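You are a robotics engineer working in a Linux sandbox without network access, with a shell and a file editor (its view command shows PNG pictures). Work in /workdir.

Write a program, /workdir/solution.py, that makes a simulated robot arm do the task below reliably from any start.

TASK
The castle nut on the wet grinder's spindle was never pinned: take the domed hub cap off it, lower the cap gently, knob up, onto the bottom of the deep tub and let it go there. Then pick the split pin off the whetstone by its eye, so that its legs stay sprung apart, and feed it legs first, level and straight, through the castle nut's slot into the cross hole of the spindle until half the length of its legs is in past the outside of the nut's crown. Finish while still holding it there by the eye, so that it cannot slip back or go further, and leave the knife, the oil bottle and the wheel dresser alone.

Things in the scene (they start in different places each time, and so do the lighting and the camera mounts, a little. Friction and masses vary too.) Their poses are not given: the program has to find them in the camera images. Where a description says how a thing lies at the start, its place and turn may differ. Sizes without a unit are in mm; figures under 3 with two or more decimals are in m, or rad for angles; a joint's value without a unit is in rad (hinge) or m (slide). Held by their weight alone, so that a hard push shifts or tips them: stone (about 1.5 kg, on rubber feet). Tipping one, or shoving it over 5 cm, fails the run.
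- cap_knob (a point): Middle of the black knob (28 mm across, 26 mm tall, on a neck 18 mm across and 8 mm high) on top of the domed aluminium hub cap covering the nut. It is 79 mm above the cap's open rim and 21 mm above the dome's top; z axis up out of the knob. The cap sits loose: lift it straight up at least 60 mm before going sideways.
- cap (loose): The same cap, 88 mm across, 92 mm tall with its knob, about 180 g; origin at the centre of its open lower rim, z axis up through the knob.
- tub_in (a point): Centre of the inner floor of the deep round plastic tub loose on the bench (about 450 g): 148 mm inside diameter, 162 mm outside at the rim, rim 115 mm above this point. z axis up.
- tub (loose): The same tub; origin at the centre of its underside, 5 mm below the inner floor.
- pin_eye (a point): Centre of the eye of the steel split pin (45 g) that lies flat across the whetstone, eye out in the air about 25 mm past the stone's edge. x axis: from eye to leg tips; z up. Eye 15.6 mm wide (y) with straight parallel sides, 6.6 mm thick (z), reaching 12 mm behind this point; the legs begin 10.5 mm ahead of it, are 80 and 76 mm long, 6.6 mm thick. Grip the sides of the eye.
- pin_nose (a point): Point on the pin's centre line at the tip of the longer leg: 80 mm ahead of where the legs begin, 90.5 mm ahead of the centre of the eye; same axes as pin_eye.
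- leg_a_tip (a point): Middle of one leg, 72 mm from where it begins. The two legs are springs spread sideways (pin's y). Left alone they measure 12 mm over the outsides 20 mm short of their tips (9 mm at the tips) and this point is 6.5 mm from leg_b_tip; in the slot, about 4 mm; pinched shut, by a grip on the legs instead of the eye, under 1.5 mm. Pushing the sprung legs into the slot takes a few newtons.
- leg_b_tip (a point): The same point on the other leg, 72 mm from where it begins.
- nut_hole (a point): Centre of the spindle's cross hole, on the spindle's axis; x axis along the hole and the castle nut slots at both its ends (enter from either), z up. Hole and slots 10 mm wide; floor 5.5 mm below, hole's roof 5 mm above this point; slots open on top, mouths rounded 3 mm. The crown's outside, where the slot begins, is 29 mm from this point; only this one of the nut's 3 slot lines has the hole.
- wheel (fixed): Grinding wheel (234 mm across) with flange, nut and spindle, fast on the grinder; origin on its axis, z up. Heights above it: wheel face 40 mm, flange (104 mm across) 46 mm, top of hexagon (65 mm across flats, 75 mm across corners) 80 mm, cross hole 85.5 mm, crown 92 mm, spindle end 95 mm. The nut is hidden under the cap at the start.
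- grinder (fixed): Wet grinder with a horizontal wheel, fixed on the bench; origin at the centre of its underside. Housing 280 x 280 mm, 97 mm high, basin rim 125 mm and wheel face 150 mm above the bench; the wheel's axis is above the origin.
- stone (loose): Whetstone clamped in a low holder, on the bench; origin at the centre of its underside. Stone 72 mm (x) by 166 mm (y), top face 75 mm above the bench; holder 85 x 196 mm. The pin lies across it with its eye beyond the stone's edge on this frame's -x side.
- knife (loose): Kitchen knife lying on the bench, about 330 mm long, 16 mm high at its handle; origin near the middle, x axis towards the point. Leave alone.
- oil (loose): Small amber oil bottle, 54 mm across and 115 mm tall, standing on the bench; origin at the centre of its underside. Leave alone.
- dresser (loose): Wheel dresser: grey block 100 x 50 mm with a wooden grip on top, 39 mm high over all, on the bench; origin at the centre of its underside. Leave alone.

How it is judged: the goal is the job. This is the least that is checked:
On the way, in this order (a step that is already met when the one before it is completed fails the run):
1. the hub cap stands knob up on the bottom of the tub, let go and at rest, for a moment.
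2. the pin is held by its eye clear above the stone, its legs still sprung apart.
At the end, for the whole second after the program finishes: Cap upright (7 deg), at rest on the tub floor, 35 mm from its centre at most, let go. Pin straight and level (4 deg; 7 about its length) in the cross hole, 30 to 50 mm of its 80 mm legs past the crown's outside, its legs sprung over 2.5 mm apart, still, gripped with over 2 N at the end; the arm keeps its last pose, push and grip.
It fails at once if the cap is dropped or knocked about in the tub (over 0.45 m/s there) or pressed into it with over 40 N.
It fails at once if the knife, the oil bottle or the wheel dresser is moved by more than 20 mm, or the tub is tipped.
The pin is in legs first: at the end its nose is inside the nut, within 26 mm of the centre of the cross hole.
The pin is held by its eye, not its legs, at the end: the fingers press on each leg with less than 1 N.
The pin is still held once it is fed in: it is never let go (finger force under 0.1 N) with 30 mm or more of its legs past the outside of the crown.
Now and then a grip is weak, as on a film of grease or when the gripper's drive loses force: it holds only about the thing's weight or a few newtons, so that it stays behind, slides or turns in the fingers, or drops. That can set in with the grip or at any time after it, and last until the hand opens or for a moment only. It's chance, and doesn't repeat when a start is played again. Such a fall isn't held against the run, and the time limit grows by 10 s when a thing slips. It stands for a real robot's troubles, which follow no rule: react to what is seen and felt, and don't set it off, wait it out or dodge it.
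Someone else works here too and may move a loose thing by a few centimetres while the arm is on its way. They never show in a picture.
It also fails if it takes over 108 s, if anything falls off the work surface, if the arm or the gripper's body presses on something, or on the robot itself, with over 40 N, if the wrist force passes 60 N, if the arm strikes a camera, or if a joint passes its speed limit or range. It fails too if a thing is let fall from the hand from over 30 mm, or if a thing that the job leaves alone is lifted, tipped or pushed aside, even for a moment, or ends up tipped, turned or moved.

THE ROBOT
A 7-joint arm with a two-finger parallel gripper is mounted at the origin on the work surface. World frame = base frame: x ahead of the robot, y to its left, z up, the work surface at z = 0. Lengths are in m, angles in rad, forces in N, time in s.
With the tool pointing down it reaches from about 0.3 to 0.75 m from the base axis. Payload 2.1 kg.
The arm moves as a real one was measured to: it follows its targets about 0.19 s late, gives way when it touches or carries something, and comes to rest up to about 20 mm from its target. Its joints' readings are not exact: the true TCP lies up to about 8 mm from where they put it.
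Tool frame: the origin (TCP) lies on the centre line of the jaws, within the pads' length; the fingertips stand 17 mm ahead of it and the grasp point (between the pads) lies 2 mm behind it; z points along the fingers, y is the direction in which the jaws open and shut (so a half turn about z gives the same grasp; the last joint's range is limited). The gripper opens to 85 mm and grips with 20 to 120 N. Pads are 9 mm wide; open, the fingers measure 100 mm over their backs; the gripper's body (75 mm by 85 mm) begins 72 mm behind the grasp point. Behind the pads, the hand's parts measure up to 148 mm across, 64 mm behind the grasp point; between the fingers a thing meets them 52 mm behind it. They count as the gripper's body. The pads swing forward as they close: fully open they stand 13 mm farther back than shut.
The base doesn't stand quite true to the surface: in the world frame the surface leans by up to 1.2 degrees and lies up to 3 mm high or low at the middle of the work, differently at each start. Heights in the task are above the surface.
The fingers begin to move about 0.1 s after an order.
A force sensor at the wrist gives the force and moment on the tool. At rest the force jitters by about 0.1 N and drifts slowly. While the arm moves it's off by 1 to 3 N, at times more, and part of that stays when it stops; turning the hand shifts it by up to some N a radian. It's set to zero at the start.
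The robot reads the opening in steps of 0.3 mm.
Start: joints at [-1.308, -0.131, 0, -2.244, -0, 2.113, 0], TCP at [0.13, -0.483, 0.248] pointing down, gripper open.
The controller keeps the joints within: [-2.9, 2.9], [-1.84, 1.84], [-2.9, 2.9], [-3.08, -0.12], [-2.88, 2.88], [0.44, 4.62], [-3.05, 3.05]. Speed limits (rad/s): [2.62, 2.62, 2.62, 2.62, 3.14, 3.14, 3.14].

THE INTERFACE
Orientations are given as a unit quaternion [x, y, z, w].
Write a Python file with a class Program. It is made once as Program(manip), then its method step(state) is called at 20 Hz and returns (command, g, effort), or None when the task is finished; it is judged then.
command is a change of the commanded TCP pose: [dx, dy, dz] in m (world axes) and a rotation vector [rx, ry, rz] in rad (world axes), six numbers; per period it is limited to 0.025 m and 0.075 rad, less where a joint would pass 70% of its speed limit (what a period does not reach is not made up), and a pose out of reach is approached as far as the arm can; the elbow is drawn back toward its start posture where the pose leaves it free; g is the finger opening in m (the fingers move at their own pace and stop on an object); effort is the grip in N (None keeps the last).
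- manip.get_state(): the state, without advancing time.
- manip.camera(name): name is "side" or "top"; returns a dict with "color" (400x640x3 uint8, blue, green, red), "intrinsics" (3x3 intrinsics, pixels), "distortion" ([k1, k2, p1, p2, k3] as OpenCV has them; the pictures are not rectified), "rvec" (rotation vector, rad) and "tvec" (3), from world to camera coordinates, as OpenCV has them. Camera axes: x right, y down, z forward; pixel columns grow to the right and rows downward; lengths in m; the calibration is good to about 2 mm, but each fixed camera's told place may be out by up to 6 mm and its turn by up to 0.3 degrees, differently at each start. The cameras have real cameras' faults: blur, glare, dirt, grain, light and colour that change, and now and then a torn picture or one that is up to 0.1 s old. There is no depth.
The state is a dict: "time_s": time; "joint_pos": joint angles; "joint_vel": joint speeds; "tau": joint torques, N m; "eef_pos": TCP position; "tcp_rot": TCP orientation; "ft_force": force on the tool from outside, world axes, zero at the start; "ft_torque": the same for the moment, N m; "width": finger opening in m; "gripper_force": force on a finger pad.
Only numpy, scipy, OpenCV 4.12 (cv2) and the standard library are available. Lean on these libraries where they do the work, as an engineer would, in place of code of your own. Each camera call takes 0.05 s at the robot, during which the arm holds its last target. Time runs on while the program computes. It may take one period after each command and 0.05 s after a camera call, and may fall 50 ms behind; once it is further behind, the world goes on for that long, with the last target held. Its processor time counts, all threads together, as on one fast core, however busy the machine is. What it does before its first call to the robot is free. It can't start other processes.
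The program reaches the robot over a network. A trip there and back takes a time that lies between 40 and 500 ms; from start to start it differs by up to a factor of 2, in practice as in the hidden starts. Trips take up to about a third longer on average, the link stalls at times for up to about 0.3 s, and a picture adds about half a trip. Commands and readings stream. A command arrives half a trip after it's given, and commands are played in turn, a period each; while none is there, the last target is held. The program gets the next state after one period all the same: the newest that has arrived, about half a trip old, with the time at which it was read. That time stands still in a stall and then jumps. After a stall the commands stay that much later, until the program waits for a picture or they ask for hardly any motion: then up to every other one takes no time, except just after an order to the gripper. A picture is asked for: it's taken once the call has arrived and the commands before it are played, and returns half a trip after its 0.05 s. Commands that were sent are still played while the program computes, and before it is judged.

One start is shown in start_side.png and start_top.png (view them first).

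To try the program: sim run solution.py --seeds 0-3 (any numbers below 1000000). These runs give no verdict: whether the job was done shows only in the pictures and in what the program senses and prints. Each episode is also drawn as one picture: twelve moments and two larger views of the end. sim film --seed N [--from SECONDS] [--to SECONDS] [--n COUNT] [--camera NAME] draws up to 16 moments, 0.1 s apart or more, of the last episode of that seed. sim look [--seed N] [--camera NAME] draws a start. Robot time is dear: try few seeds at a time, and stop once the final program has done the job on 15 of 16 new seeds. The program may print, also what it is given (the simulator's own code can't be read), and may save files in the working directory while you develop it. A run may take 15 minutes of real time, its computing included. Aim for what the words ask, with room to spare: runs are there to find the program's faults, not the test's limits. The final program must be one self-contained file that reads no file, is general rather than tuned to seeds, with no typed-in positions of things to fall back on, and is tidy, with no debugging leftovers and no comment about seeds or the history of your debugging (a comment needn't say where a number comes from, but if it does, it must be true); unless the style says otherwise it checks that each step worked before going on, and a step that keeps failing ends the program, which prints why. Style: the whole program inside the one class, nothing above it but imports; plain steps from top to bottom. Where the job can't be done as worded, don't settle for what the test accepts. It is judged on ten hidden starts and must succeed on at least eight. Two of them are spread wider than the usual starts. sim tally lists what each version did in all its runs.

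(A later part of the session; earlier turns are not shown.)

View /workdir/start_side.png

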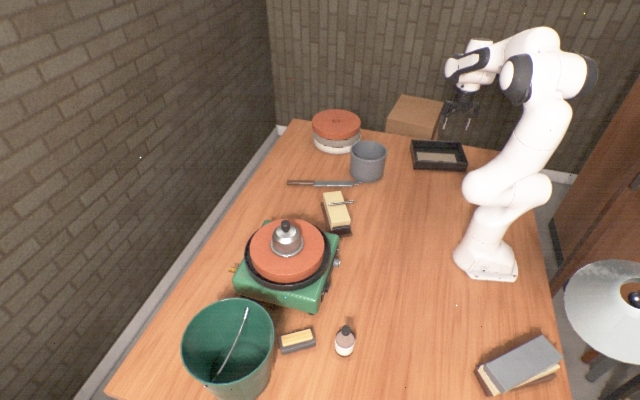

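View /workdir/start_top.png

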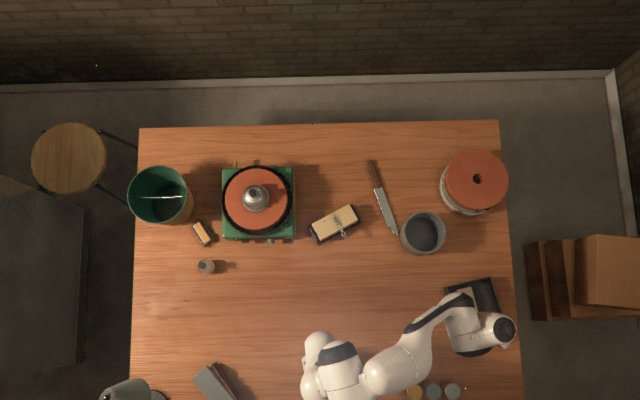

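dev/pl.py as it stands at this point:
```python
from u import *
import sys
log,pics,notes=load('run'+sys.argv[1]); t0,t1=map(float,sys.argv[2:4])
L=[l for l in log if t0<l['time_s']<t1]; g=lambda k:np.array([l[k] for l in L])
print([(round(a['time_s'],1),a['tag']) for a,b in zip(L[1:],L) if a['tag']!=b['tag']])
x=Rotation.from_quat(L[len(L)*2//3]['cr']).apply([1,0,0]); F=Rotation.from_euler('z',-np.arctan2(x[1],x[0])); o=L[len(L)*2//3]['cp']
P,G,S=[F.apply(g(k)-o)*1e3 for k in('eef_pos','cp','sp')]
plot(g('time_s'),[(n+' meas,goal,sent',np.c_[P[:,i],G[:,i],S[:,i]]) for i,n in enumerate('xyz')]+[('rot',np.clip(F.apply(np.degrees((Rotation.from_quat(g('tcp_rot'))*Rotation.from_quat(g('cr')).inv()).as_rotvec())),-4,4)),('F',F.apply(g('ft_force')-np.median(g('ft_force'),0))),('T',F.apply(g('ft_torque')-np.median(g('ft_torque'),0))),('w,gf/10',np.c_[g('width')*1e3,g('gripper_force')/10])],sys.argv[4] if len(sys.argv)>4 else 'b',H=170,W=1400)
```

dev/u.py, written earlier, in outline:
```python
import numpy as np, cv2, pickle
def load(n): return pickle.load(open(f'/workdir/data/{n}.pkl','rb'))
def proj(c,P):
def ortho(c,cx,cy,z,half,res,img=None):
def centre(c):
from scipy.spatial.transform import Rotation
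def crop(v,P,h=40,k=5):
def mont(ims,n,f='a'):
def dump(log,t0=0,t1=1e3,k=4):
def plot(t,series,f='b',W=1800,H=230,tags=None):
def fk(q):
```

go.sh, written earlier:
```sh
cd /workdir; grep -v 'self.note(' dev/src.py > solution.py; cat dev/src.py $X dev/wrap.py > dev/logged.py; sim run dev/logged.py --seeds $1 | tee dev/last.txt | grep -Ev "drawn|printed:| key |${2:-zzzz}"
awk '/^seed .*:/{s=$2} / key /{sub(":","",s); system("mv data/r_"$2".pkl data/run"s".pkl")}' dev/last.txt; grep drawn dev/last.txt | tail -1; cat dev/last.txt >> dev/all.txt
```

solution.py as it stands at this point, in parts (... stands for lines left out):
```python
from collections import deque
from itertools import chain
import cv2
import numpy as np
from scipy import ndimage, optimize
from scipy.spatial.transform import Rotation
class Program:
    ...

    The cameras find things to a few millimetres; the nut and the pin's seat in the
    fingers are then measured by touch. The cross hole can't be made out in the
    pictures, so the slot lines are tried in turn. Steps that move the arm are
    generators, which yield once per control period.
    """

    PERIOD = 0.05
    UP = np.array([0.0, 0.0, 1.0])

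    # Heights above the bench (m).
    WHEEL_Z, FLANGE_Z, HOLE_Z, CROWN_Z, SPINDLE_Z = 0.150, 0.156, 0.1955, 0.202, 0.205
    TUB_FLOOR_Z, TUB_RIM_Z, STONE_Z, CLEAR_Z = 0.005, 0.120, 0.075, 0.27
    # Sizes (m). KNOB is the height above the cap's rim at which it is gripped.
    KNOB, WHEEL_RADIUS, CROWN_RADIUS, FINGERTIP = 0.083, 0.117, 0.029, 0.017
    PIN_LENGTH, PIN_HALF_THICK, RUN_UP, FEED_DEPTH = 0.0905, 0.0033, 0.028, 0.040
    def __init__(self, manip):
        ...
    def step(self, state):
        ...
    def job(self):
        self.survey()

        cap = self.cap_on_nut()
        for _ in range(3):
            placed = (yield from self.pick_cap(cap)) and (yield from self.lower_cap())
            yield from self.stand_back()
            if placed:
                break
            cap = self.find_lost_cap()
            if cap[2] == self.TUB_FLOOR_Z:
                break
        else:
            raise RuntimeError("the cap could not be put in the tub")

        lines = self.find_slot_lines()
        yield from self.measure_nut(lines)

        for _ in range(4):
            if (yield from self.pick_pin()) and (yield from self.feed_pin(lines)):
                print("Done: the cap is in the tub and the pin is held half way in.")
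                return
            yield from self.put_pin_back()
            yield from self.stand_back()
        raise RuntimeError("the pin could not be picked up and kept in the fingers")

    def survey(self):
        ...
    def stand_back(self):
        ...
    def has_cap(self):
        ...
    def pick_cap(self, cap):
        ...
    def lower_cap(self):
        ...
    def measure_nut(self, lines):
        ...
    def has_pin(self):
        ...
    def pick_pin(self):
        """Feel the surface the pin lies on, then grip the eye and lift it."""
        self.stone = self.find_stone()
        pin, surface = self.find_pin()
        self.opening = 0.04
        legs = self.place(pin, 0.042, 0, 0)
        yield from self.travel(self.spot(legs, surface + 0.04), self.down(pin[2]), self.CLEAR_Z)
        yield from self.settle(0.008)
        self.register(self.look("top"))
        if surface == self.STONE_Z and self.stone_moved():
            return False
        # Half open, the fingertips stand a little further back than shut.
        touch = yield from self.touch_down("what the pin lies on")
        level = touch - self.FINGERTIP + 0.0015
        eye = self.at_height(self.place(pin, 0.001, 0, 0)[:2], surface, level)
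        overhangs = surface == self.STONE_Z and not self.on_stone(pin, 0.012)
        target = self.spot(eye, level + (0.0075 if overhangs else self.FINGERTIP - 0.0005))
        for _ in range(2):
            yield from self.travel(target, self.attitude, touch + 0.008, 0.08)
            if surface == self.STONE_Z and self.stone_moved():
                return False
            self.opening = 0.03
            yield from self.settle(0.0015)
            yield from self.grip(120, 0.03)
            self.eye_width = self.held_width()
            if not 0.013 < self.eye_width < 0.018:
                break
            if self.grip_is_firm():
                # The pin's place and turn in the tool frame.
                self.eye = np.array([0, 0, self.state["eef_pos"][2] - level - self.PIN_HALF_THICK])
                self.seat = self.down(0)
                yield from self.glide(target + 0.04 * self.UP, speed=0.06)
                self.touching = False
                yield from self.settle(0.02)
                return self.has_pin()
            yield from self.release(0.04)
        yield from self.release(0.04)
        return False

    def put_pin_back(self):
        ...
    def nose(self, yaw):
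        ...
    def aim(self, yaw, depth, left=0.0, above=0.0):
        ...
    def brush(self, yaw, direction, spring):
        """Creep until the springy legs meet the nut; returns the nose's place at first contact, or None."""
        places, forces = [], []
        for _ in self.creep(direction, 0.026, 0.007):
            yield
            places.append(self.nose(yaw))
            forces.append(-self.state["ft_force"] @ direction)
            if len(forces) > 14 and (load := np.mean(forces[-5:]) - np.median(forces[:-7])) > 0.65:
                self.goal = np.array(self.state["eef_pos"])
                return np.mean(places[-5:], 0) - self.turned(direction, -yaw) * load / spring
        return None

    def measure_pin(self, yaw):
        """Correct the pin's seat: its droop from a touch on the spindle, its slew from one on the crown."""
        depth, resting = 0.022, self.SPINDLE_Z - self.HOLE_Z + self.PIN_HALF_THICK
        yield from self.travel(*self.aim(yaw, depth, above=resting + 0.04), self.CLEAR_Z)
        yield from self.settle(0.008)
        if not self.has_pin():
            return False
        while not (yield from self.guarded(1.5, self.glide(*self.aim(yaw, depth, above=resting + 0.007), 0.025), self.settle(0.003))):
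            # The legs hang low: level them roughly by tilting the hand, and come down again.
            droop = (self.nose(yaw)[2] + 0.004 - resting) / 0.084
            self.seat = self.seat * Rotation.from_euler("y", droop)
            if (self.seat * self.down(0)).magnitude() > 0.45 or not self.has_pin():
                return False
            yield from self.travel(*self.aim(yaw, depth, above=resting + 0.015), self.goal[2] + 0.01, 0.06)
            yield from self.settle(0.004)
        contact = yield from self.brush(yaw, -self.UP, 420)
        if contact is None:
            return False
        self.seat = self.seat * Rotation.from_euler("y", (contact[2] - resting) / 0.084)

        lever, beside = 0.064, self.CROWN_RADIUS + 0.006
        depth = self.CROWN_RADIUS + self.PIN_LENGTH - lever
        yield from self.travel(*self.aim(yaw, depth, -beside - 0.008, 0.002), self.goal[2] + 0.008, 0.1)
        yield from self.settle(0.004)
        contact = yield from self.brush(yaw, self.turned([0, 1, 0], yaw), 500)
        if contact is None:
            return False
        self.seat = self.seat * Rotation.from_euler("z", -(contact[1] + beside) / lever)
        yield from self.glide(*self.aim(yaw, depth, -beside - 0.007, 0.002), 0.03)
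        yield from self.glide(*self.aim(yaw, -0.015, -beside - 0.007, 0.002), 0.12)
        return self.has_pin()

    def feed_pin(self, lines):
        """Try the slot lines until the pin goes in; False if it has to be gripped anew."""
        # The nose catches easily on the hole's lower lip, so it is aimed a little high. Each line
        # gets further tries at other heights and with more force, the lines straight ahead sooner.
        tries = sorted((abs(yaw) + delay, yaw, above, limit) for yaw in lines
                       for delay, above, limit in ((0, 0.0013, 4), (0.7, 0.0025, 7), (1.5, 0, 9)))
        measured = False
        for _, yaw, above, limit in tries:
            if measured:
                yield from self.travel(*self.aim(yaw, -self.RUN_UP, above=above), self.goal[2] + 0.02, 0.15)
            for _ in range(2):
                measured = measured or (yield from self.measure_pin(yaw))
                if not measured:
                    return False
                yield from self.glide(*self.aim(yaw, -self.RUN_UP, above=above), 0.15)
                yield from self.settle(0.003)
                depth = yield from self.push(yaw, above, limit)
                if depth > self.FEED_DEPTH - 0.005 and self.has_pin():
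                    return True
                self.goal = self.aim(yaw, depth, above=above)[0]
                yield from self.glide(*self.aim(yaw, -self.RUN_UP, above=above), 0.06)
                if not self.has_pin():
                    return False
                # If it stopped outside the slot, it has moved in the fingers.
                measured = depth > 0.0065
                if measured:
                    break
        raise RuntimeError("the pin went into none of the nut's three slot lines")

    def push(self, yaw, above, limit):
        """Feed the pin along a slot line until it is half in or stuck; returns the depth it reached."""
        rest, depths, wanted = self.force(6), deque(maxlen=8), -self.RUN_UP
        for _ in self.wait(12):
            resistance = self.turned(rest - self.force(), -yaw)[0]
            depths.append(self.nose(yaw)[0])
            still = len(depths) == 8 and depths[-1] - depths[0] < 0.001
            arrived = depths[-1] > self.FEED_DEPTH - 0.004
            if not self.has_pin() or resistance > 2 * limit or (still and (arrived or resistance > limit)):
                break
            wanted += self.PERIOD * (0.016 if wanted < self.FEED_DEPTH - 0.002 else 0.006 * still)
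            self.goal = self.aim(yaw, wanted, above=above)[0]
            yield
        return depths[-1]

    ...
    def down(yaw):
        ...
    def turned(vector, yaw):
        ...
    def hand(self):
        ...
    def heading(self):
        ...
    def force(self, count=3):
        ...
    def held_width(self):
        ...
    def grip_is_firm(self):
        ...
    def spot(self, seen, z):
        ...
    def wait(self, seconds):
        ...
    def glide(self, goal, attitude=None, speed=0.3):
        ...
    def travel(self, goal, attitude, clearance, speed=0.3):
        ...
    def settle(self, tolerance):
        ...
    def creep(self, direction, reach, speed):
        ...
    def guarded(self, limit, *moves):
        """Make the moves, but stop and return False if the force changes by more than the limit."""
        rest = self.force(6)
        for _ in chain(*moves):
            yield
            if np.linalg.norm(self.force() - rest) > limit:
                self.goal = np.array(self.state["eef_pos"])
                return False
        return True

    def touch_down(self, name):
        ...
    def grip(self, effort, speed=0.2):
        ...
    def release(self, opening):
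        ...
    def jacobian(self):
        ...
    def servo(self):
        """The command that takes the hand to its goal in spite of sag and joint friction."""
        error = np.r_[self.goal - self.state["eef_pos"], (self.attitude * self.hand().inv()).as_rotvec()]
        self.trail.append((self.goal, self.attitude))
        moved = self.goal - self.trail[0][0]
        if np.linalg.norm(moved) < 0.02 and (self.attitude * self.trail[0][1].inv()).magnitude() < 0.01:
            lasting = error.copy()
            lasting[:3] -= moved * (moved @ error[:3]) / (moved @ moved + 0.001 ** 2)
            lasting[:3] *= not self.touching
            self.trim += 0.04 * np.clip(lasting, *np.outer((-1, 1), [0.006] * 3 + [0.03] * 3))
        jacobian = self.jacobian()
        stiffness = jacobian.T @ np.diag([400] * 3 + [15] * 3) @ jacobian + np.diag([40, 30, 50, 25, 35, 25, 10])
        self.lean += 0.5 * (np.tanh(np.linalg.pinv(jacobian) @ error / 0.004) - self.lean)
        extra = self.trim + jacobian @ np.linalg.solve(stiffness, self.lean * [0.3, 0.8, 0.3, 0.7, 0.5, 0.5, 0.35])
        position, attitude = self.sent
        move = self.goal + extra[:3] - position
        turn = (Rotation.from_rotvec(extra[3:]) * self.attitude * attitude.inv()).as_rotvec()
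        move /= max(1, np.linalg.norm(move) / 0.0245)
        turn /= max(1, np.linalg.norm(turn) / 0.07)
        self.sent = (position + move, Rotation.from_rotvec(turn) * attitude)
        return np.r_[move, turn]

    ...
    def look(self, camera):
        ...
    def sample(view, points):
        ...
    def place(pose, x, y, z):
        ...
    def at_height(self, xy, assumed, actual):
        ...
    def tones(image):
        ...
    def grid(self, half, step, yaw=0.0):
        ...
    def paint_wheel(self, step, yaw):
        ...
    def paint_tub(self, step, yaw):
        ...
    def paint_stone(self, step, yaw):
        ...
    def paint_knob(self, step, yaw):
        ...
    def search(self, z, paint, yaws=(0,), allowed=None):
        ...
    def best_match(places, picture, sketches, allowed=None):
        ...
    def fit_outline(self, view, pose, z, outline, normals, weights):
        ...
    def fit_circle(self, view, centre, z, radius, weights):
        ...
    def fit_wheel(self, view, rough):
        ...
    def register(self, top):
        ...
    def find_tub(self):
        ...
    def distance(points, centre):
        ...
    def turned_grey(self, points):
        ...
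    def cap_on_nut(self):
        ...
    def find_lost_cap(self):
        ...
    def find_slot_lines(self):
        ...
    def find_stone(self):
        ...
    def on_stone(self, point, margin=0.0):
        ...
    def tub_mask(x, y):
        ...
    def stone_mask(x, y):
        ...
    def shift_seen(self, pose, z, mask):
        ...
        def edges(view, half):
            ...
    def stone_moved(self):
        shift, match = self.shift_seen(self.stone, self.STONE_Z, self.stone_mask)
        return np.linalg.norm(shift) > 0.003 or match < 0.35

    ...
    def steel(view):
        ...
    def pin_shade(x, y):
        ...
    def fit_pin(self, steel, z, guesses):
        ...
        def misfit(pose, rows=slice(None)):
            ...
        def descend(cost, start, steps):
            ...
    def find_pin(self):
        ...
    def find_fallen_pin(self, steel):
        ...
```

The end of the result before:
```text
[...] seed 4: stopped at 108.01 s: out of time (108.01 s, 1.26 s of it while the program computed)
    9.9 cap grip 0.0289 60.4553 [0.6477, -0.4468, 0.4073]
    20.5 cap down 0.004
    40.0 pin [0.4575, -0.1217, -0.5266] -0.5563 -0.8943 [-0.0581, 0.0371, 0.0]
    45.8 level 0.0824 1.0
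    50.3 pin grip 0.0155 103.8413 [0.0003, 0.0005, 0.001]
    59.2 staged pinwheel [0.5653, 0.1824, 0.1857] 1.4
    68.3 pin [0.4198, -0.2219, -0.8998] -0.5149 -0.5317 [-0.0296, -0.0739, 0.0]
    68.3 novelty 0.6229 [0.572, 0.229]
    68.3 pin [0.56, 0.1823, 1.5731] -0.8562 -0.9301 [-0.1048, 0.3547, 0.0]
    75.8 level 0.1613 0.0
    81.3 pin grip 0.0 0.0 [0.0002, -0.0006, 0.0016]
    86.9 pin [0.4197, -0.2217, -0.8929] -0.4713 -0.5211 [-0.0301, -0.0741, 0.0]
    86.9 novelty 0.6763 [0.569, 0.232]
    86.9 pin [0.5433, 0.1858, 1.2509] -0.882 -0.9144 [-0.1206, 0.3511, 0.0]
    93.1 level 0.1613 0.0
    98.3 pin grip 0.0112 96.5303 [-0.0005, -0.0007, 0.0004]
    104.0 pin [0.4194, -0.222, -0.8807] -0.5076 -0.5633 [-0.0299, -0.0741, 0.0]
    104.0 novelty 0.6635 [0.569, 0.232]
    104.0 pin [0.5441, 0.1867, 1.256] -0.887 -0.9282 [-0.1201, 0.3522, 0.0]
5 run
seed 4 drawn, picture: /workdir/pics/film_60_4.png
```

```bash
cd /workdir; python3 dev/pl.py 0 65 78; sim film --seed 3 --from 51 --to 75 --n 16 --camera side | tee /tmp/f; cp $(grep -o '/workdir.*png' /tmp/f) pics/a.png; python3 dev/pl.py 3 52 75 c
```

View /workdir/pics/a.png

View /workdir/pics/b.png

```text
[(65.3, 'feed_pin/feed_pin/measure_pin/travel/glide'), (66.4, 'feed_pin/feed_pin/measure_pin/settle'), (67.2, 'feed_pin/feed_pin/measure_pin/brush'), (69.5, 'feed_pin/feed_pin/measure_pin/glide'), (70.4, 'feed_pin/feed_pin/glide'), (70.8, 'feed_pin/feed_pin/settle'), (71.6, 'feed_pin/feed_pin/push'), (76.8, '')]
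picture: /workdir/pics/part_0_3.png
[(54.0, 'feed_pin/feed_pin/measure_pin/settle'), (54.5, 'feed_pin/feed_pin/measure_pin/guarded'), (56.1, 'feed_pin/feed_pin/measure_pin/travel/glide'), (56.8, 'feed_pin/feed_pin/measure_pin/settle'), (59.8, 'feed_pin/feed_pin/measure_pin/guarded'), (60.2, 'feed_pin/feed_pin/measure_pin/travel/glide'), (61.0, 'feed_pin/feed_pin/measure_pin/settle'), (64.0, 'feed_pin/feed_pin/measure_pin/guarded'), (64.0, 'put_pin_back/travel/glide'), (67.4, 'put_pin_back/settle'), (70.4, 'put_pin_back/guarded'), (73.0, 'stand_back/release'), (73.8, 'stand_back/travel/glide')]
```

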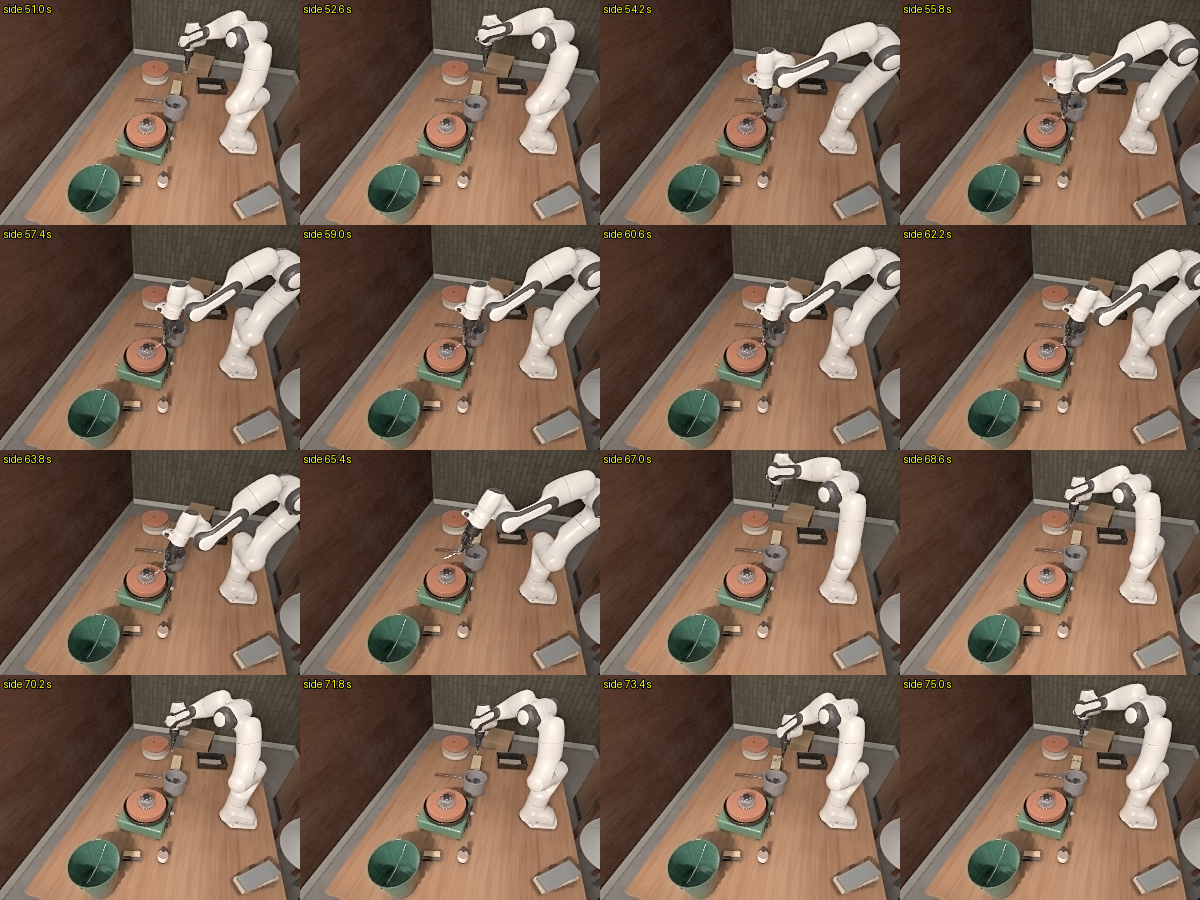

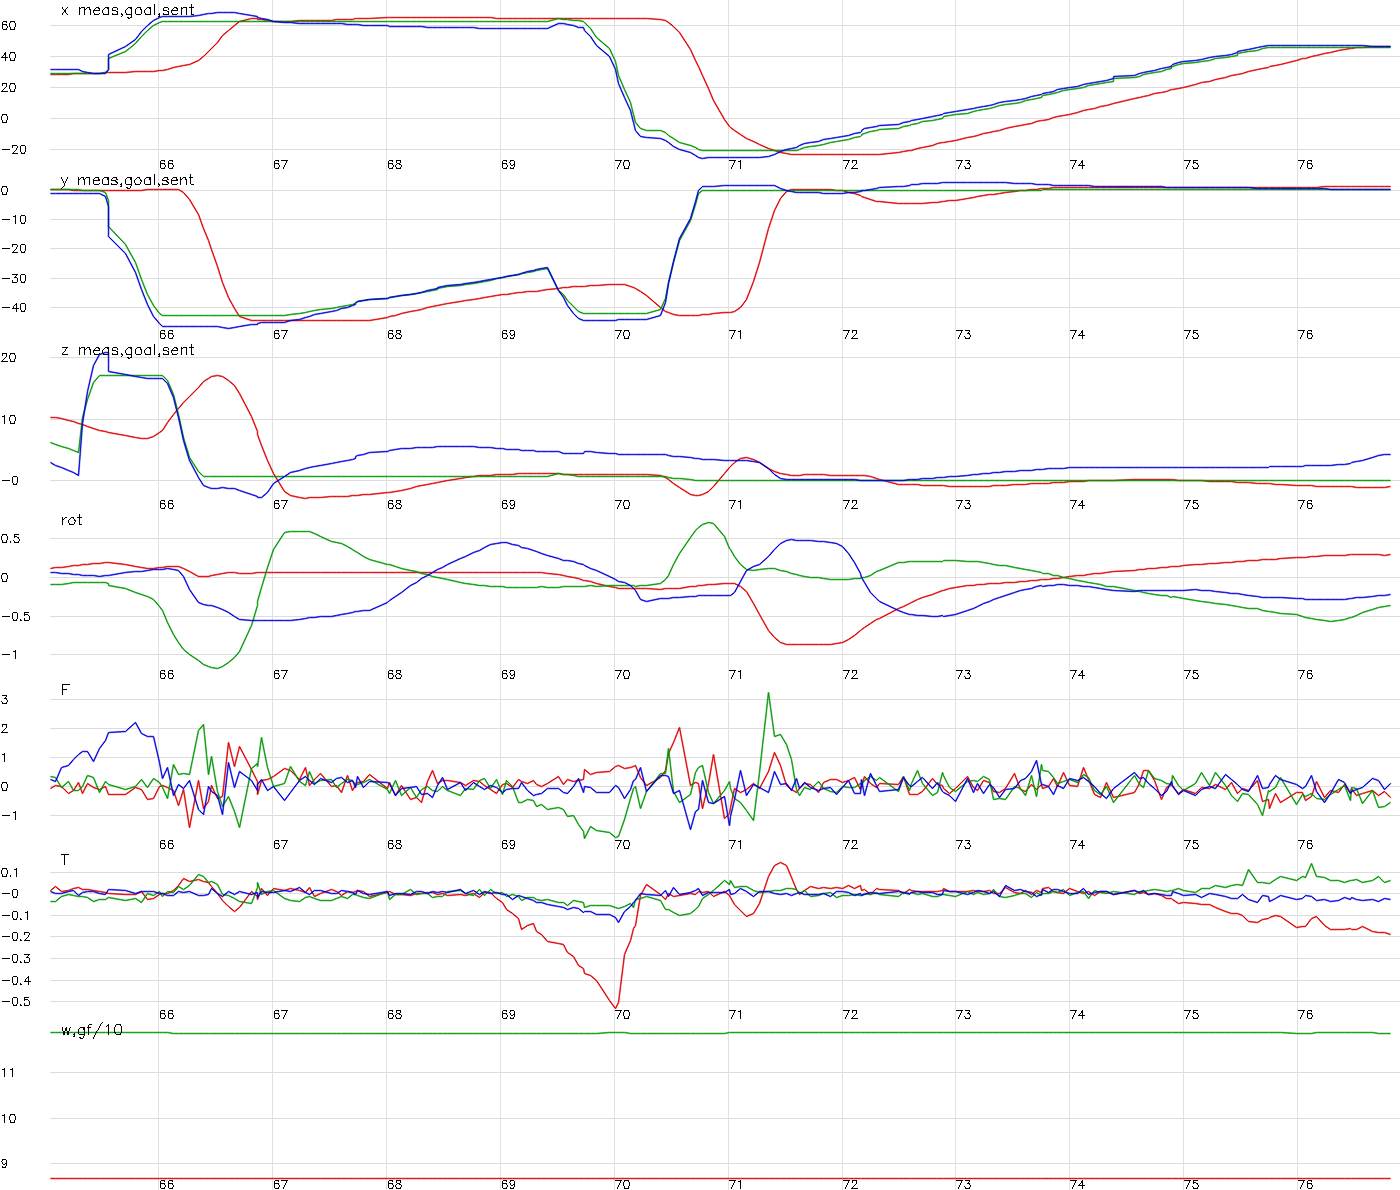

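```bash
cd /workdir; python3 - <<'E'
s=open('dev/src.py').read()
def rep(a,b):
    global s
    assert s.count(a)==1,a
    s=s.replace(a,b)
def span(a,b,t):
    global s
    i=s.index(a); j=s.index(b,i); s=s[:i]+t+s[j:]
span('        yield from self.travel(*self.aim(yaw, depth, above=resting + 0.04)','        contact = yield from self.brush(yaw, -self.UP','''        for height in (0.06, 0.025, 0.025):
            # Come down from further in, so that even a drooping nose lands on the spindle.
            start, attitude = self.aim(yaw, depth + 0.4 * height, above=resting + height)
            yield from self.travel(start, attitude, max(start[2], self.goal[2] + 0.01))
            yield from self.settle(0.01)
            if not self.has_pin():
                return False
            ready = self.aim(yaw, depth, above=resting + 0.007)
            if (yield from self.guarded(1.8, self.glide(*ready, 0.03), self.settle(0.003))):
                break
            droop = np.arcsin((self.nose(yaw)[2] - resting) / self.PIN_LENGTH)
            self.note("drooped", self.nose(yaw), droop)
            self.seat = self.seat * Rotation.from_euler("y", droop)
            if (self.seat * self.down(0)).magnitude() > 0.6:
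                return False
        else:
            return False
''')
span('        rest = self.force(6)\n        for _ in chain(*moves):','                self.goal = np.array','''        for count, _ in enumerate(chain(*moves)):
            yield
            if count < self.LAG:
                rest = self.force(4)
            elif np.linalg.norm(self.force() - rest) > limit:
''')
rep('''        rest, depths, wanted = self.force(6), deque(maxlen=8), -self.RUN_UP
        for _ in self.wait(12):
''','''        depths, wanted = deque(maxlen=8), -self.RUN_UP
        for count, _ in enumerate(self.wait(12)):
            if count < 2 * self.LAG:
                rest = self.force(6)
''')
rep('''    PERIOD = 0.05
''','''    PERIOD = 0.05
    LAG = 8  # Periods before a command shows in the readings.
''')
rep('''        eye = self.at_height(self.place(pin''','''        if surface == self.WHEEL_Z:  # A finger may have met the flange instead.
            level = self.hole[2] - (self.HOLE_Z - self.WHEEL_Z)
        eye = self.at_height(self.place(pin''')
rep('''            self.trim += 0.04 * np.clip(lasting, *np.outer((-1, 1), [0.006] * 3 + [0.03] * 3))
''','''            most = np.repeat([0.006, 0.03], 3)
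            self.trim = np.clip(self.trim + 0.04 * np.clip(lasting, -most, most), -4 * most, 4 * most)
''')
open('dev/src.py','w').write(s)
import sys; sys.path.insert(0,'dev')
from u import *
for k in range(6,16): print(np.abs([p[3]['trim'] for p in load(f'run{k}')[1]]).max(0)*1e3)
E
X=dev/x3.py bash dev/go.sh 0,3,4 'offset|shift| tub 0|slot|crown|nut|cap |peaks.*}$'
```

```text
[ 2.56  1.17  4.71 11.54 10.78  7.83]
[ 1.94  1.26  3.28 11.11 16.87 10.46]
[ 2.27  3.68  6.58 12.15 14.36  6.74]
[ 3.2   1.86  5.32 10.38 11.19  8.19]
[2.38 1.22 4.28 7.99 9.49 6.86]
[ 2.6   1.45  3.58 12.57 10.6   9.69]
[ 2.54  1.18  4.44 11.05 10.15 10.83]
[2.39 1.31 3.74 8.84 8.08 6.68]
[ 1.76  3.45  5.54 12.63  8.22  7.18]
[ 3.39  1.59  4.39 12.51  7.72  7.74]
seed 0: ran (75.07 s, 0.16 s of it while the program computed)
    40.1 pin [0.5325, -0.1932, -0.3341] -0.6735 -0.9047 [-0.0626, -0.0309, 0.0]
    46.0 level 0.0791 1.0
    50.1 pin grip 0.0159 118.6713 [0.0006, 0.0001, -0.0004]
    54.6 staged hang 0.0153 4.0741
    61.1 droop [-0.0011, 0.0014, -0.0001]
    65.2 slew [0.0017, 0.0009, 0.0023]
    72.9 pushed 6.5797 [0.0397, 0.0007, 0.0008] [-0.201, -0.5722, 0.1588] 0.0156
seed 3: ran (104.65 s, 0.46 s of it while the program computed)
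  peaks (forces smoothed over 0.04 s; joint_speed as a share of its limit): {'wrist_N': 11.14, 'joint_speed': 0.38}; upsets: ['tub was moved 25 mm at 11.4 s']
    35.7 pin [0.3709, -0.4387, 0.0973] -0.7907 -0.8798 [-0.061, -0.0162, 0.0]
    42.5 level 0.0716 1.0
    46.3 pin grip 0.0156 118.6524 [0.0006, -0.0001, -0.0001]
    51.2 staged droop 0.0155 1.5662
    55.0 drooped [0.0407, 0.0029, 0.073] 0.7275
    65.0 pin [0.3725, -0.4258, 0.0726] -0.8291 -0.8931 [-0.059, -0.0032, 0.0]
    70.6 level 0.0714 1.0
    76.7 pin grip 0.0154 11.2339 [0.0008, -0.0012, -0.001]
    80.8 pin grip 0.0153 118.7122 [0.0004, -0.0003, 0.0011]
    90.4 droop [-0.0003, -0.0014, -0.0015]
    95.0 slew [0.0004, 0.0014, 0.002]
    102.6 pushed 23.3707 [0.036, 0.0004, 0.0013] [-0.3949, -0.0016, -0.1606] 0.0153
seed 4: stopped at 118.01 s: out of time (118.01 s, 0.85 s of it while the program computed)
    40.2 pin [0.4575, -0.1217, -0.5266] -0.5563 -0.8943 [-0.0581, 0.0371, 0.0]
    46.1 level 0.0824 1.0
    50.6 pin grip 0.0156 118.6555 [0.0015, -0.0001, 0.0011]
    59.5 staged pinwheel [0.5653, 0.1824, 0.1857] 1.4
    68.1 pin [0.4191, -0.2221, -0.8748] -0.4926 -0.4321 [-0.0417, -0.0728, 0.0]
    68.1 novelty 0.52 [0.575, 0.229]
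    68.1 pin [0.5607, 0.1816, 1.5416] -0.7312 -0.9008 [-0.102, 0.3551, 0.0]
    74.7 level 0.1552 0.0
    80.0 pin grip 0.0141 119.5347 [0.0018, -0.0021, 0.0017]
    95.6 pin [0.4346, -0.1486, -0.4315] -0.5151 -0.8125 [-0.0421, 0.0041, 0.0]
    95.6 novelty 0.4856 [0.494, -0.176]
    95.6 pin [0.4583, -0.1588, -0.4548] -0.6687 -0.816 [-0.0421, 0.0041, 0.0]
    102.0 level 0.0824 0.0
    107.9 pin grip 0.014 119.2956 [-0.0003, 0.0, 0.0008]
    117.1 droop [-0.0007, -0.0019, -0.0003]
3 run
seed 4 drawn, picture: /workdir/pics/film_63_4.png
```

```bash
cd /workdir; python3 - <<'E'
s=open('dev/src.py').read()
def rep(a,b):
    global s
    assert s.count(a)==1,a
    s=s.replace(a,b)
rep('''        shift, match = self.shift_seen(self.stone, self.STONE_Z, self.stone_mask)
        return np.linalg.norm(shift) > 0.003 or match < 0.35
''','''        return np.linalg.norm(self.shift_seen(self.stone, self.STONE_Z, self.stone_mask)[0]) > 0.005
''')
rep("wanted < self.FEED_DEPTH - 0.002","wanted < self.FEED_DEPTH - 0.001")
rep('''                print("Done: the cap is in the tub and the pin is held half way in.")
''','')
rep('''and self.has_pin():
                    return True
''','''and self.has_pin():
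                    print(f"Done: the pin is {1000 * depth:.0f} mm in, gripped with {self.state['gripper_force']:.0f} N.")
                    return True
''')
open('dev/src.py','w').write(s)
import sys; sys.path.insert(0,'dev')
from u import *
log=load('run4')[0]
print([(round(l['time_s'],1),round(l['width']*1e3,1),round(l['gripper_force']),l['tag'][-22:]) for l in log[::10] if 79<l['time_s']<90])
for k in range(6,16): print([round(np.linalg.norm((jac(p[2]['joint_pos'],p[2]['eef_pos']+[0,0,.356])@p[2]['joint_vel'])[:3])*1e3) for p in load(f'run{k}')[1] if p[0]=='top'],end='')
E
grep -v 'self.note(' dev/src.py > solution.py; echo; sed -n 1,350p solution.py; awk 'length>125' solution.py; wc -l solution.py
```

```text
[(79.0, 30.0, 1, 'pick_pin/grip'), (79.5, 19.7, 0, 'pick_pin/grip'), (80.0, 7.4, 120, 'pick_pin/glide'), (80.5, 7.4, 119, 'pick_pin/glide'), (81.0, 7.4, 119, 'pick_pin/settle'), (81.5, 7.4, 119, 'asure_pin/travel/glide'), (82.0, 7.4, 119, 'asure_pin/travel/glide'), (82.5, 7.4, 119, 'asure_pin/travel/glide'), (82.9, 6.0, 120, 'asure_pin/travel/glide'), (83.5, 6.0, 120, 'asure_pin/travel/glide'), (84.0, 6.0, 120, 'asure_pin/travel/glide'), (84.5, 6.0, 120, 'pin/measure_pin/settle'), (85.0, 6.0, 120, '_pin_back/travel/glide'), (85.5, 6.0, 120, '_pin_back/travel/glide'), (86.0, 6.0, 120, '_pin_back/travel/glide'), (86.5, 6.0, 120, '_pin_back/travel/glide'), (87.0, 6.0, 120, '_pin_back/travel/glide'), (87.5, 6.0, 120, 'put_pin_back/settle'), (88.0, 6.0, 120, 'put_pin_back/guarded'), (88.5, 6.0, 120, 'put_pin_back/guarded'), (89.0, 6.0, 120, 'put_pin_back/guarded'), (89.5, 6.0, 120, 'put_pin_back/guarded')]
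[1, 1, 13, 12, 16][1, 6, 8, 7, 12][0, 4, 13, 12, 1][1, 6, 15, 16, 1][2, 1, 8, 19, 5][1, 10, 16, 20, 6][1, 2, 4, 12, 1][1, 8, 7, 14, 6][0, 2, 9, 10, 11][1, 4, 2, 5, 5]
from collections import deque
from itertools import chain

import cv2
import numpy as np
from scipy import ndimage, optimize
from scipy.spatial.transform import Rotation


class Program:
    """Puts the hub cap in the tub, then feeds the split pin into the castle nut.

    The cameras find things to a few millimetres; the nut and the pin's seat in the
    fingers are then measured by touch. The cross hole can't be made out in the
    pictures, so the slot lines are tried in turn. Steps that move the arm are
    generators, which yield once per control period.
    """

    PERIOD = 0.05
    LAG = 8  # Periods before a command shows in the readings.
    UP = np.array([0.0, 0.0, 1.0])

    # Heights above the bench (m).
    WHEEL_Z, FLANGE_Z, HOLE_Z, CROWN_Z, SPINDLE_Z = 0.150, 0.156, 0.1955, 0.202, 0.205
    TUB_FLOOR_Z, TUB_RIM_Z, STONE_Z, CLEAR_Z = 0.005, 0.120, 0.075, 0.27
    # Sizes (m). KNOB is the height above the cap's rim at which it is gripped.
    KNOB, WHEEL_RADIUS, CROWN_RADIUS, FINGERTIP = 0.083, 0.117, 0.029, 0.017
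    PIN_LENGTH, PIN_HALF_THICK, RUN_UP, FEED_DEPTH = 0.0905, 0.0033, 0.028, 0.040

    def __init__(self, manip):
        self.manip = manip
        self.state = manip.get_state()
        self.home = np.array(self.state["eef_pos"])
        # Where the hand should be, and what the servo remembers.
        self.goal, self.attitude = self.home, self.hand()
        self.sent = (self.goal, self.attitude)
        self.trail = deque([self.sent] * 14, maxlen=14)
        self.trim, self.lean, self.touching = np.zeros(6), np.zeros(7), False
        self.opening, self.effort = 0.085, 60
        self.recent = deque([self.state], maxlen=10)
        # Top camera minus arm coordinates, and the part of that which a picture of the
        # wrist doesn't show (outwards from the base, and to the left).
        self.offset, self.skew = np.zeros(2), np.array([-0.003, 0.005])
        self.steps = self.job()

    def step(self, state):
        self.state = state
        self.recent.append(state)
        try:
            next(self.steps)
        except StopIteration:
            return None
        except RuntimeError as reason:
            print("Giving up:", reason)
            return None
        return self.servo(), self.opening, self.effort

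    # ---------------------------------------------------------------- the job

    def job(self):
        self.survey()

        cap = self.cap_on_nut()
        for _ in range(3):
            placed = (yield from self.pick_cap(cap)) and (yield from self.lower_cap())
            yield from self.stand_back()
            if placed:
                break
            cap = self.find_lost_cap()
            if cap[2] == self.TUB_FLOOR_Z:
                break
        else:
            raise RuntimeError("the cap could not be put in the tub")

        lines = self.find_slot_lines()
        yield from self.measure_nut(lines)

        for _ in range(4):
            if (yield from self.pick_pin()) and (yield from self.feed_pin(lines)):
                return
            yield from self.put_pin_back()
            yield from self.stand_back()
        raise RuntimeError("the pin could not be picked up and kept in the fingers")

    def survey(self):
        self.top, self.side = self.look("top"), self.look("side")
        self.first_top = self.top
        self.register(self.top)
        score, rough = self.search(self.WHEEL_Z, self.paint_wheel)
        if score < 0.35:
            raise RuntimeError("the grinder is not to be seen")
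        self.wheel = self.fit_wheel(self.top, rough)

    def stand_back(self):
        """Let go, move out of the cameras' way and take new pictures."""
        yield from self.release(0.05)
        yield from self.travel(np.r_[self.home[:2], self.CLEAR_Z], self.down(-0.5), self.CLEAR_Z + 0.02)
        yield from self.settle(0.04)
        self.top, self.side = self.look("top"), self.look("side")

    # ---------------------------------------------------------------- the cap

    def has_cap(self):
        return 0.012 < self.state["width"] < 0.036

    def pick_cap(self, cap):
        height = cap[2] + self.KNOB
        self.opening = 0.06
        yield from self.travel(self.spot(cap, height + 0.05), self.down(0), self.CLEAR_Z + 0.03)
        yield from self.settle(0.008)
        self.register(self.look("top"))
        target = self.spot(cap, height)
        for _ in range(3):
            if not (yield from self.guarded(8, self.glide(target, speed=0.05), self.settle(0.0025))):
                target = target + 0.006 * self.UP
                continue
            rest = self.force()
            yield from self.grip(60)
            if self.held_width() < 0.005:
                return False
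            if self.has_cap() and self.held_width() > 0.0255 and self.grip_is_firm():
                yield from self.glide(np.r_[target[:2], self.FLANGE_Z + self.KNOB + 0.09], speed=0.09)
                self.touching = False
                yield from self.settle(0.015)
                return self.has_cap()
            if self.held_width() <= 0.0255:
                # Gripped off its middle, the round knob pushes the hand further off.
                target = target - [0.004 * np.sign((self.force() - rest)[0]), 0, 0]
            yield from self.release(0.06)
        return False

    def lower_cap(self):
        """Lower the cap in stages, looking for the tub before each; True once it is on the floor."""
        seen = tub = self.find_tub()
        above, floor = self.TUB_RIM_Z + self.KNOB + 0.035, self.TUB_FLOOR_Z + self.KNOB
        for _ in range(3):
            yield from self.travel(self.spot(tub, above), self.attitude, max(above, self.goal[2]))
            yield from self.settle(0.01)
            for height in (floor + 0.085, floor + 0.02):
                if not self.has_cap():
                    return False
                shift, match = self.shift_seen(seen, self.TUB_RIM_Z, self.tub_mask)
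                if match > 0.35 and np.linalg.norm(seen + shift - tub) > 0.006:
                    tub = seen + shift
                    yield from self.glide(self.spot(tub, self.goal[2]), speed=0.05)
                if not (yield from self.guarded(5, self.glide(self.spot(tub, height), speed=0.06), self.settle(0.008))):
                    break
            else:
                yield from self.guarded(2, self.creep(-self.UP, 0.055, 0.02))
            if self.state["eef_pos"][2] < floor + 0.022:
                return self.has_cap()
        raise RuntimeError("the cap keeps catching on its way into the tub")

    # ---------------------------------------------------------------- the nut

    def measure_nut(self, lines):
        """Find the cross hole in arm coordinates: touch the spindle, then grip the crown two ways."""
        self.opening = 0.012
        yield from self.travel(self.spot(self.wheel, self.SPINDLE_Z + 0.042), self.down(lines[1]), self.CLEAR_Z)
        yield from self.settle(0.008)
        self.register(self.look("top"))
        spindle = (yield from self.touch_down("the spindle")) - self.FINGERTIP
        expected = self.spot(self.wheel, spindle + 0.001)
        across, readings = [], []
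        self.goal = self.goal + 0.004 * self.UP
        for yaw in (lines[1], lines[0], lines[2]):
            yield from self.release(0.085)
            yield from self.guarded(10, self.glide(expected, self.down(yaw), 0.04), self.settle(0.004))
            yield from self.grip(20)
            if abs(self.held_width() - 2 * self.CROWN_RADIUS) < 0.003:
                across.append(self.hand().apply([0, 1, 0])[:2])
                readings.append(across[-1] @ self.state["eef_pos"][:2])
            if len(readings) == 2:
                break
        else:
            raise RuntimeError("the nut's crown was not where the camera put it")
        yield from self.release(0.085)
        yield from chain(self.glide(expected + 0.05 * self.UP), self.settle(0.028))
        self.hole = np.r_[np.linalg.solve(across, readings), spindle - (self.SPINDLE_Z - self.HOLE_Z)]
        self.skew = self.skew + self.turned(expected - self.hole, -self.heading())[:2]

    # ---------------------------------------------------------------- the pin

    def has_pin(self):
        """Whether the fingers still press on the eye where they took it."""
        return abs(self.held_width() - self.eye_width) < 0.0012 and self.state["gripper_force"] > 2.5

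    def pick_pin(self):
        """Feel the surface the pin lies on, then grip the eye and lift it."""
        self.stone = self.find_stone()
        pin, surface = self.find_pin()
        self.opening = 0.04
        legs = self.place(pin, 0.042, 0, 0)
        yield from self.travel(self.spot(legs, surface + 0.04), self.down(pin[2]), self.CLEAR_Z)
        yield from self.settle(0.008)
        self.register(self.look("top"))
        if surface == self.STONE_Z and self.stone_moved():
            return False
        # Half open, the fingertips stand a little further back than shut.
        touch = yield from self.touch_down("what the pin lies on")
        level = touch - self.FINGERTIP + 0.0015
        if surface == self.WHEEL_Z:  # A finger may have met the flange instead.
            level = self.hole[2] - (self.HOLE_Z - self.WHEEL_Z)
        eye = self.at_height(self.place(pin, 0.001, 0, 0)[:2], surface, level)
        overhangs = surface == self.STONE_Z and not self.on_stone(pin, 0.012)
        target = self.spot(eye, level + (0.0075 if overhangs else self.FINGERTIP - 0.0005))
        for _ in range(2):
            yield from self.travel(target, self.attitude, touch + 0.008, 0.08)
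            if surface == self.STONE_Z and self.stone_moved():
                return False
            self.opening = 0.03
            yield from self.settle(0.0015)
            yield from self.grip(120, 0.03)
            self.eye_width = self.held_width()
            if not 0.013 < self.eye_width < 0.018:
                break
            if self.grip_is_firm():
                # The pin's place and turn in the tool frame.
                self.eye = np.array([0, 0, self.state["eef_pos"][2] - level - self.PIN_HALF_THICK])
                self.seat = self.down(0)
                yield from self.glide(target + 0.04 * self.UP, speed=0.06)
                self.touching = False
                yield from self.settle(0.02)
                return self.has_pin()
            yield from self.release(0.04)
        yield from self.release(0.04)
        return False

    def put_pin_back(self):
        """Lay the pin across the stone, drawing it backwards so that hanging legs come to lie flat."""
        if self.opening > 0 or self.held_width() < 0.003:
            return
        grip = -0.056 if self.has_pin() else -0.046
        arc = [self.spot(self.place(self.stone, grip + 0.08 * (1 - np.cos(angle)), 0, 0),
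                         self.STONE_Z + 0.008 + 0.09 * np.sin(angle)) for angle in np.radians([90, 65, 40, 20, 0])]
        self.touching = False
        near = np.linalg.norm((self.goal - arc[0])[:2]) < 0.12 and self.goal[2] < arc[0][2]
        yield from self.travel(arc[0], self.down(self.stone[2]), arc[0][2] if near else self.CLEAR_Z + 0.04)
        yield from self.settle(0.01)
        yield from self.guarded(10, *(self.glide(point, speed=0.06) for point in arc[1:]), self.settle(0.004))

    def nose(self, yaw):
        """The pin's nose in a slot line's frame: depth past the crown, to the left, above the hole."""
        nose = self.state["eef_pos"] + self.hand().apply(self.eye + self.seat.apply([self.PIN_LENGTH, 0, 0]))
        return self.turned(nose - self.hole, -yaw) + [self.CROWN_RADIUS, 0, 0]

    def aim(self, yaw, depth, left=0.0, above=0.0):
        """The hand's position and attitude for a level pin along a slot line, its nose as given."""
        attitude = Rotation.from_euler("z", yaw) * self.seat.inv()
        eye = self.hole + self.turned([depth - self.CROWN_RADIUS - self.PIN_LENGTH, left, above], yaw)
        return eye - attitude.apply(self.eye), attitude

    def brush(self, yaw, direction, spring):
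        """Creep until the springy legs meet the nut; returns the nose's place at first contact, or None."""
        places, forces = [], []
        for _ in self.creep(direction, 0.026, 0.007):
            yield
            places.append(self.nose(yaw))
            forces.append(-self.state["ft_force"] @ direction)
            if len(forces) > 14 and (load := np.mean(forces[-5:]) - np.median(forces[:-7])) > 0.65:
                self.goal = np.array(self.state["eef_pos"])
                return np.mean(places[-5:], 0) - self.turned(direction, -yaw) * load / spring
        return None

    def measure_pin(self, yaw):
        """Correct the pin's seat: its droop from a touch on the spindle, its slew from one on the crown."""
        depth, resting = 0.022, self.SPINDLE_Z - self.HOLE_Z + self.PIN_HALF_THICK
        for height in (0.06, 0.025, 0.025):
            # Come down from further in, so that even a drooping nose lands on the spindle.
            start, attitude = self.aim(yaw, depth + 0.4 * height, above=resting + height)
            yield from self.travel(start, attitude, max(start[2], self.goal[2] + 0.01))
            yield from self.settle(0.01)
            if not self.has_pin():
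                return False
            ready = self.aim(yaw, depth, above=resting + 0.007)
            if (yield from self.guarded(1.8, self.glide(*ready, 0.03), self.settle(0.003))):
                break
            droop = np.arcsin((self.nose(yaw)[2] - resting) / self.PIN_LENGTH)
            self.seat = self.seat * Rotation.from_euler("y", droop)
            if (self.seat * self.down(0)).magnitude() > 0.6:
                return False
        else:
            return False
        contact = yield from self.brush(yaw, -self.UP, 420)
        if contact is None:
            return False
        self.seat = self.seat * Rotation.from_euler("y", (contact[2] - resting) / 0.084)

        lever, beside = 0.064, self.CROWN_RADIUS + 0.006
        depth = self.CROWN_RADIUS + self.PIN_LENGTH - lever
        yield from self.travel(*self.aim(yaw, depth, -beside - 0.008, 0.002), self.goal[2] + 0.008, 0.1)
        yield from self.settle(0.004)
        contact = yield from self.brush(yaw, self.turned([0, 1, 0], yaw), 500)
        if contact is None:
            return False
        self.seat = self.seat * Rotation.from_euler("z", -(contact[1] + beside) / lever)
        yield from self.glide(*self.aim(yaw, depth, -beside - 0.007, 0.002), 0.03)
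        yield from self.glide(*self.aim(yaw, -0.015, -beside - 0.007, 0.002), 0.12)
        return self.has_pin()

    def feed_pin(self, lines):
        """Try the slot lines until the pin goes in; False if it has to be gripped anew."""
        # The nose catches easily on the hole's lower lip, so it is aimed a little high. Each line
        # gets further tries at other heights and with more force, the lines straight ahead sooner.
        tries = sorted((abs(yaw) + delay, yaw, above, limit) for yaw in lines
                       for delay, above, limit in ((0, 0.0013, 4), (0.7, 0.0025, 7), (1.5, 0, 9)))
        measured = False
        for _, yaw, above, limit in tries:
            if measured:
                yield from self.travel(*self.aim(yaw, -self.RUN_UP, above=above), self.goal[2] + 0.02, 0.15)
            for _ in range(2):
                measured = measured or (yield from self.measure_pin(yaw))
                if not measured:
                    return False
                yield from self.glide(*self.aim(yaw, -self.RUN_UP, above=above), 0.15)
                yield from self.settle(0.003)
                depth = yield from self.push(yaw, above, limit)
                if depth > self.FEED_DEPTH - 0.005 and self.has_pin():
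                    print(f"Done: the pin is {1000 * depth:.0f} mm in, gripped with {self.state['gripper_force']:.0f} N.")
                    return True
                self.goal = self.aim(yaw, depth, above=above)[0]
                yield from self.glide(*self.aim(yaw, -self.RUN_UP, above=above), 0.06)
                if not self.has_pin():
                    return False
                # If it stopped outside the slot, it has moved in the fingers.
                measured = depth > 0.0065
                if measured:
                    break
        raise RuntimeError("the pin went into none of the nut's three slot lines")

    def push(self, yaw, above, limit):
        """Feed the pin along a slot line until it is half in or stuck; returns the depth it reached."""
        depths, wanted = deque(maxlen=8), -self.RUN_UP
        for count, _ in enumerate(self.wait(12)):
            if count < 2 * self.LAG:
                rest = self.force(6)
            resistance = self.turned(rest - self.force(), -yaw)[0]
            depths.append(self.nose(yaw)[0])
            still = len(depths) == 8 and depths[-1] - depths[0] < 0.001
            arrived = depths[-1] > self.FEED_DEPTH - 0.004
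            if not self.has_pin() or resistance > 2 * limit or (still and (arrived or resistance > limit)):
                break
            wanted += self.PERIOD * (0.016 if wanted < self.FEED_DEPTH - 0.001 else 0.006 * still)
            self.goal = self.aim(yaw, wanted, above=above)[0]
            yield
        return depths[-1]

    # ----------------------------------------------------------------- motion

    @staticmethod
        return np.select([(x < 0.036) & (y < 0.083), (x < 0.0425) & (y < 0.098)], [(100, 165, 200), (35, 35, 40)], (60, 95, 150))
                           (0.0, lambda p: self.turned_grey(p) & (self.distance(p, self.wheel) > 0.18) & (self.distance(p, tub) > 0.1)),
            return optimize.minimize(cost, start, method="Nelder-Mead", options=dict(initial_simplex=simplex, xatol=3e-4, fatol=1))
        bench = self.place((0.5, -0.1, 0), np.arange(-0.33, 0.33, 0.003)[:, None], np.arange(-0.55, 0.55, 0.003), self.STONE_Z)
744 solution.py
```

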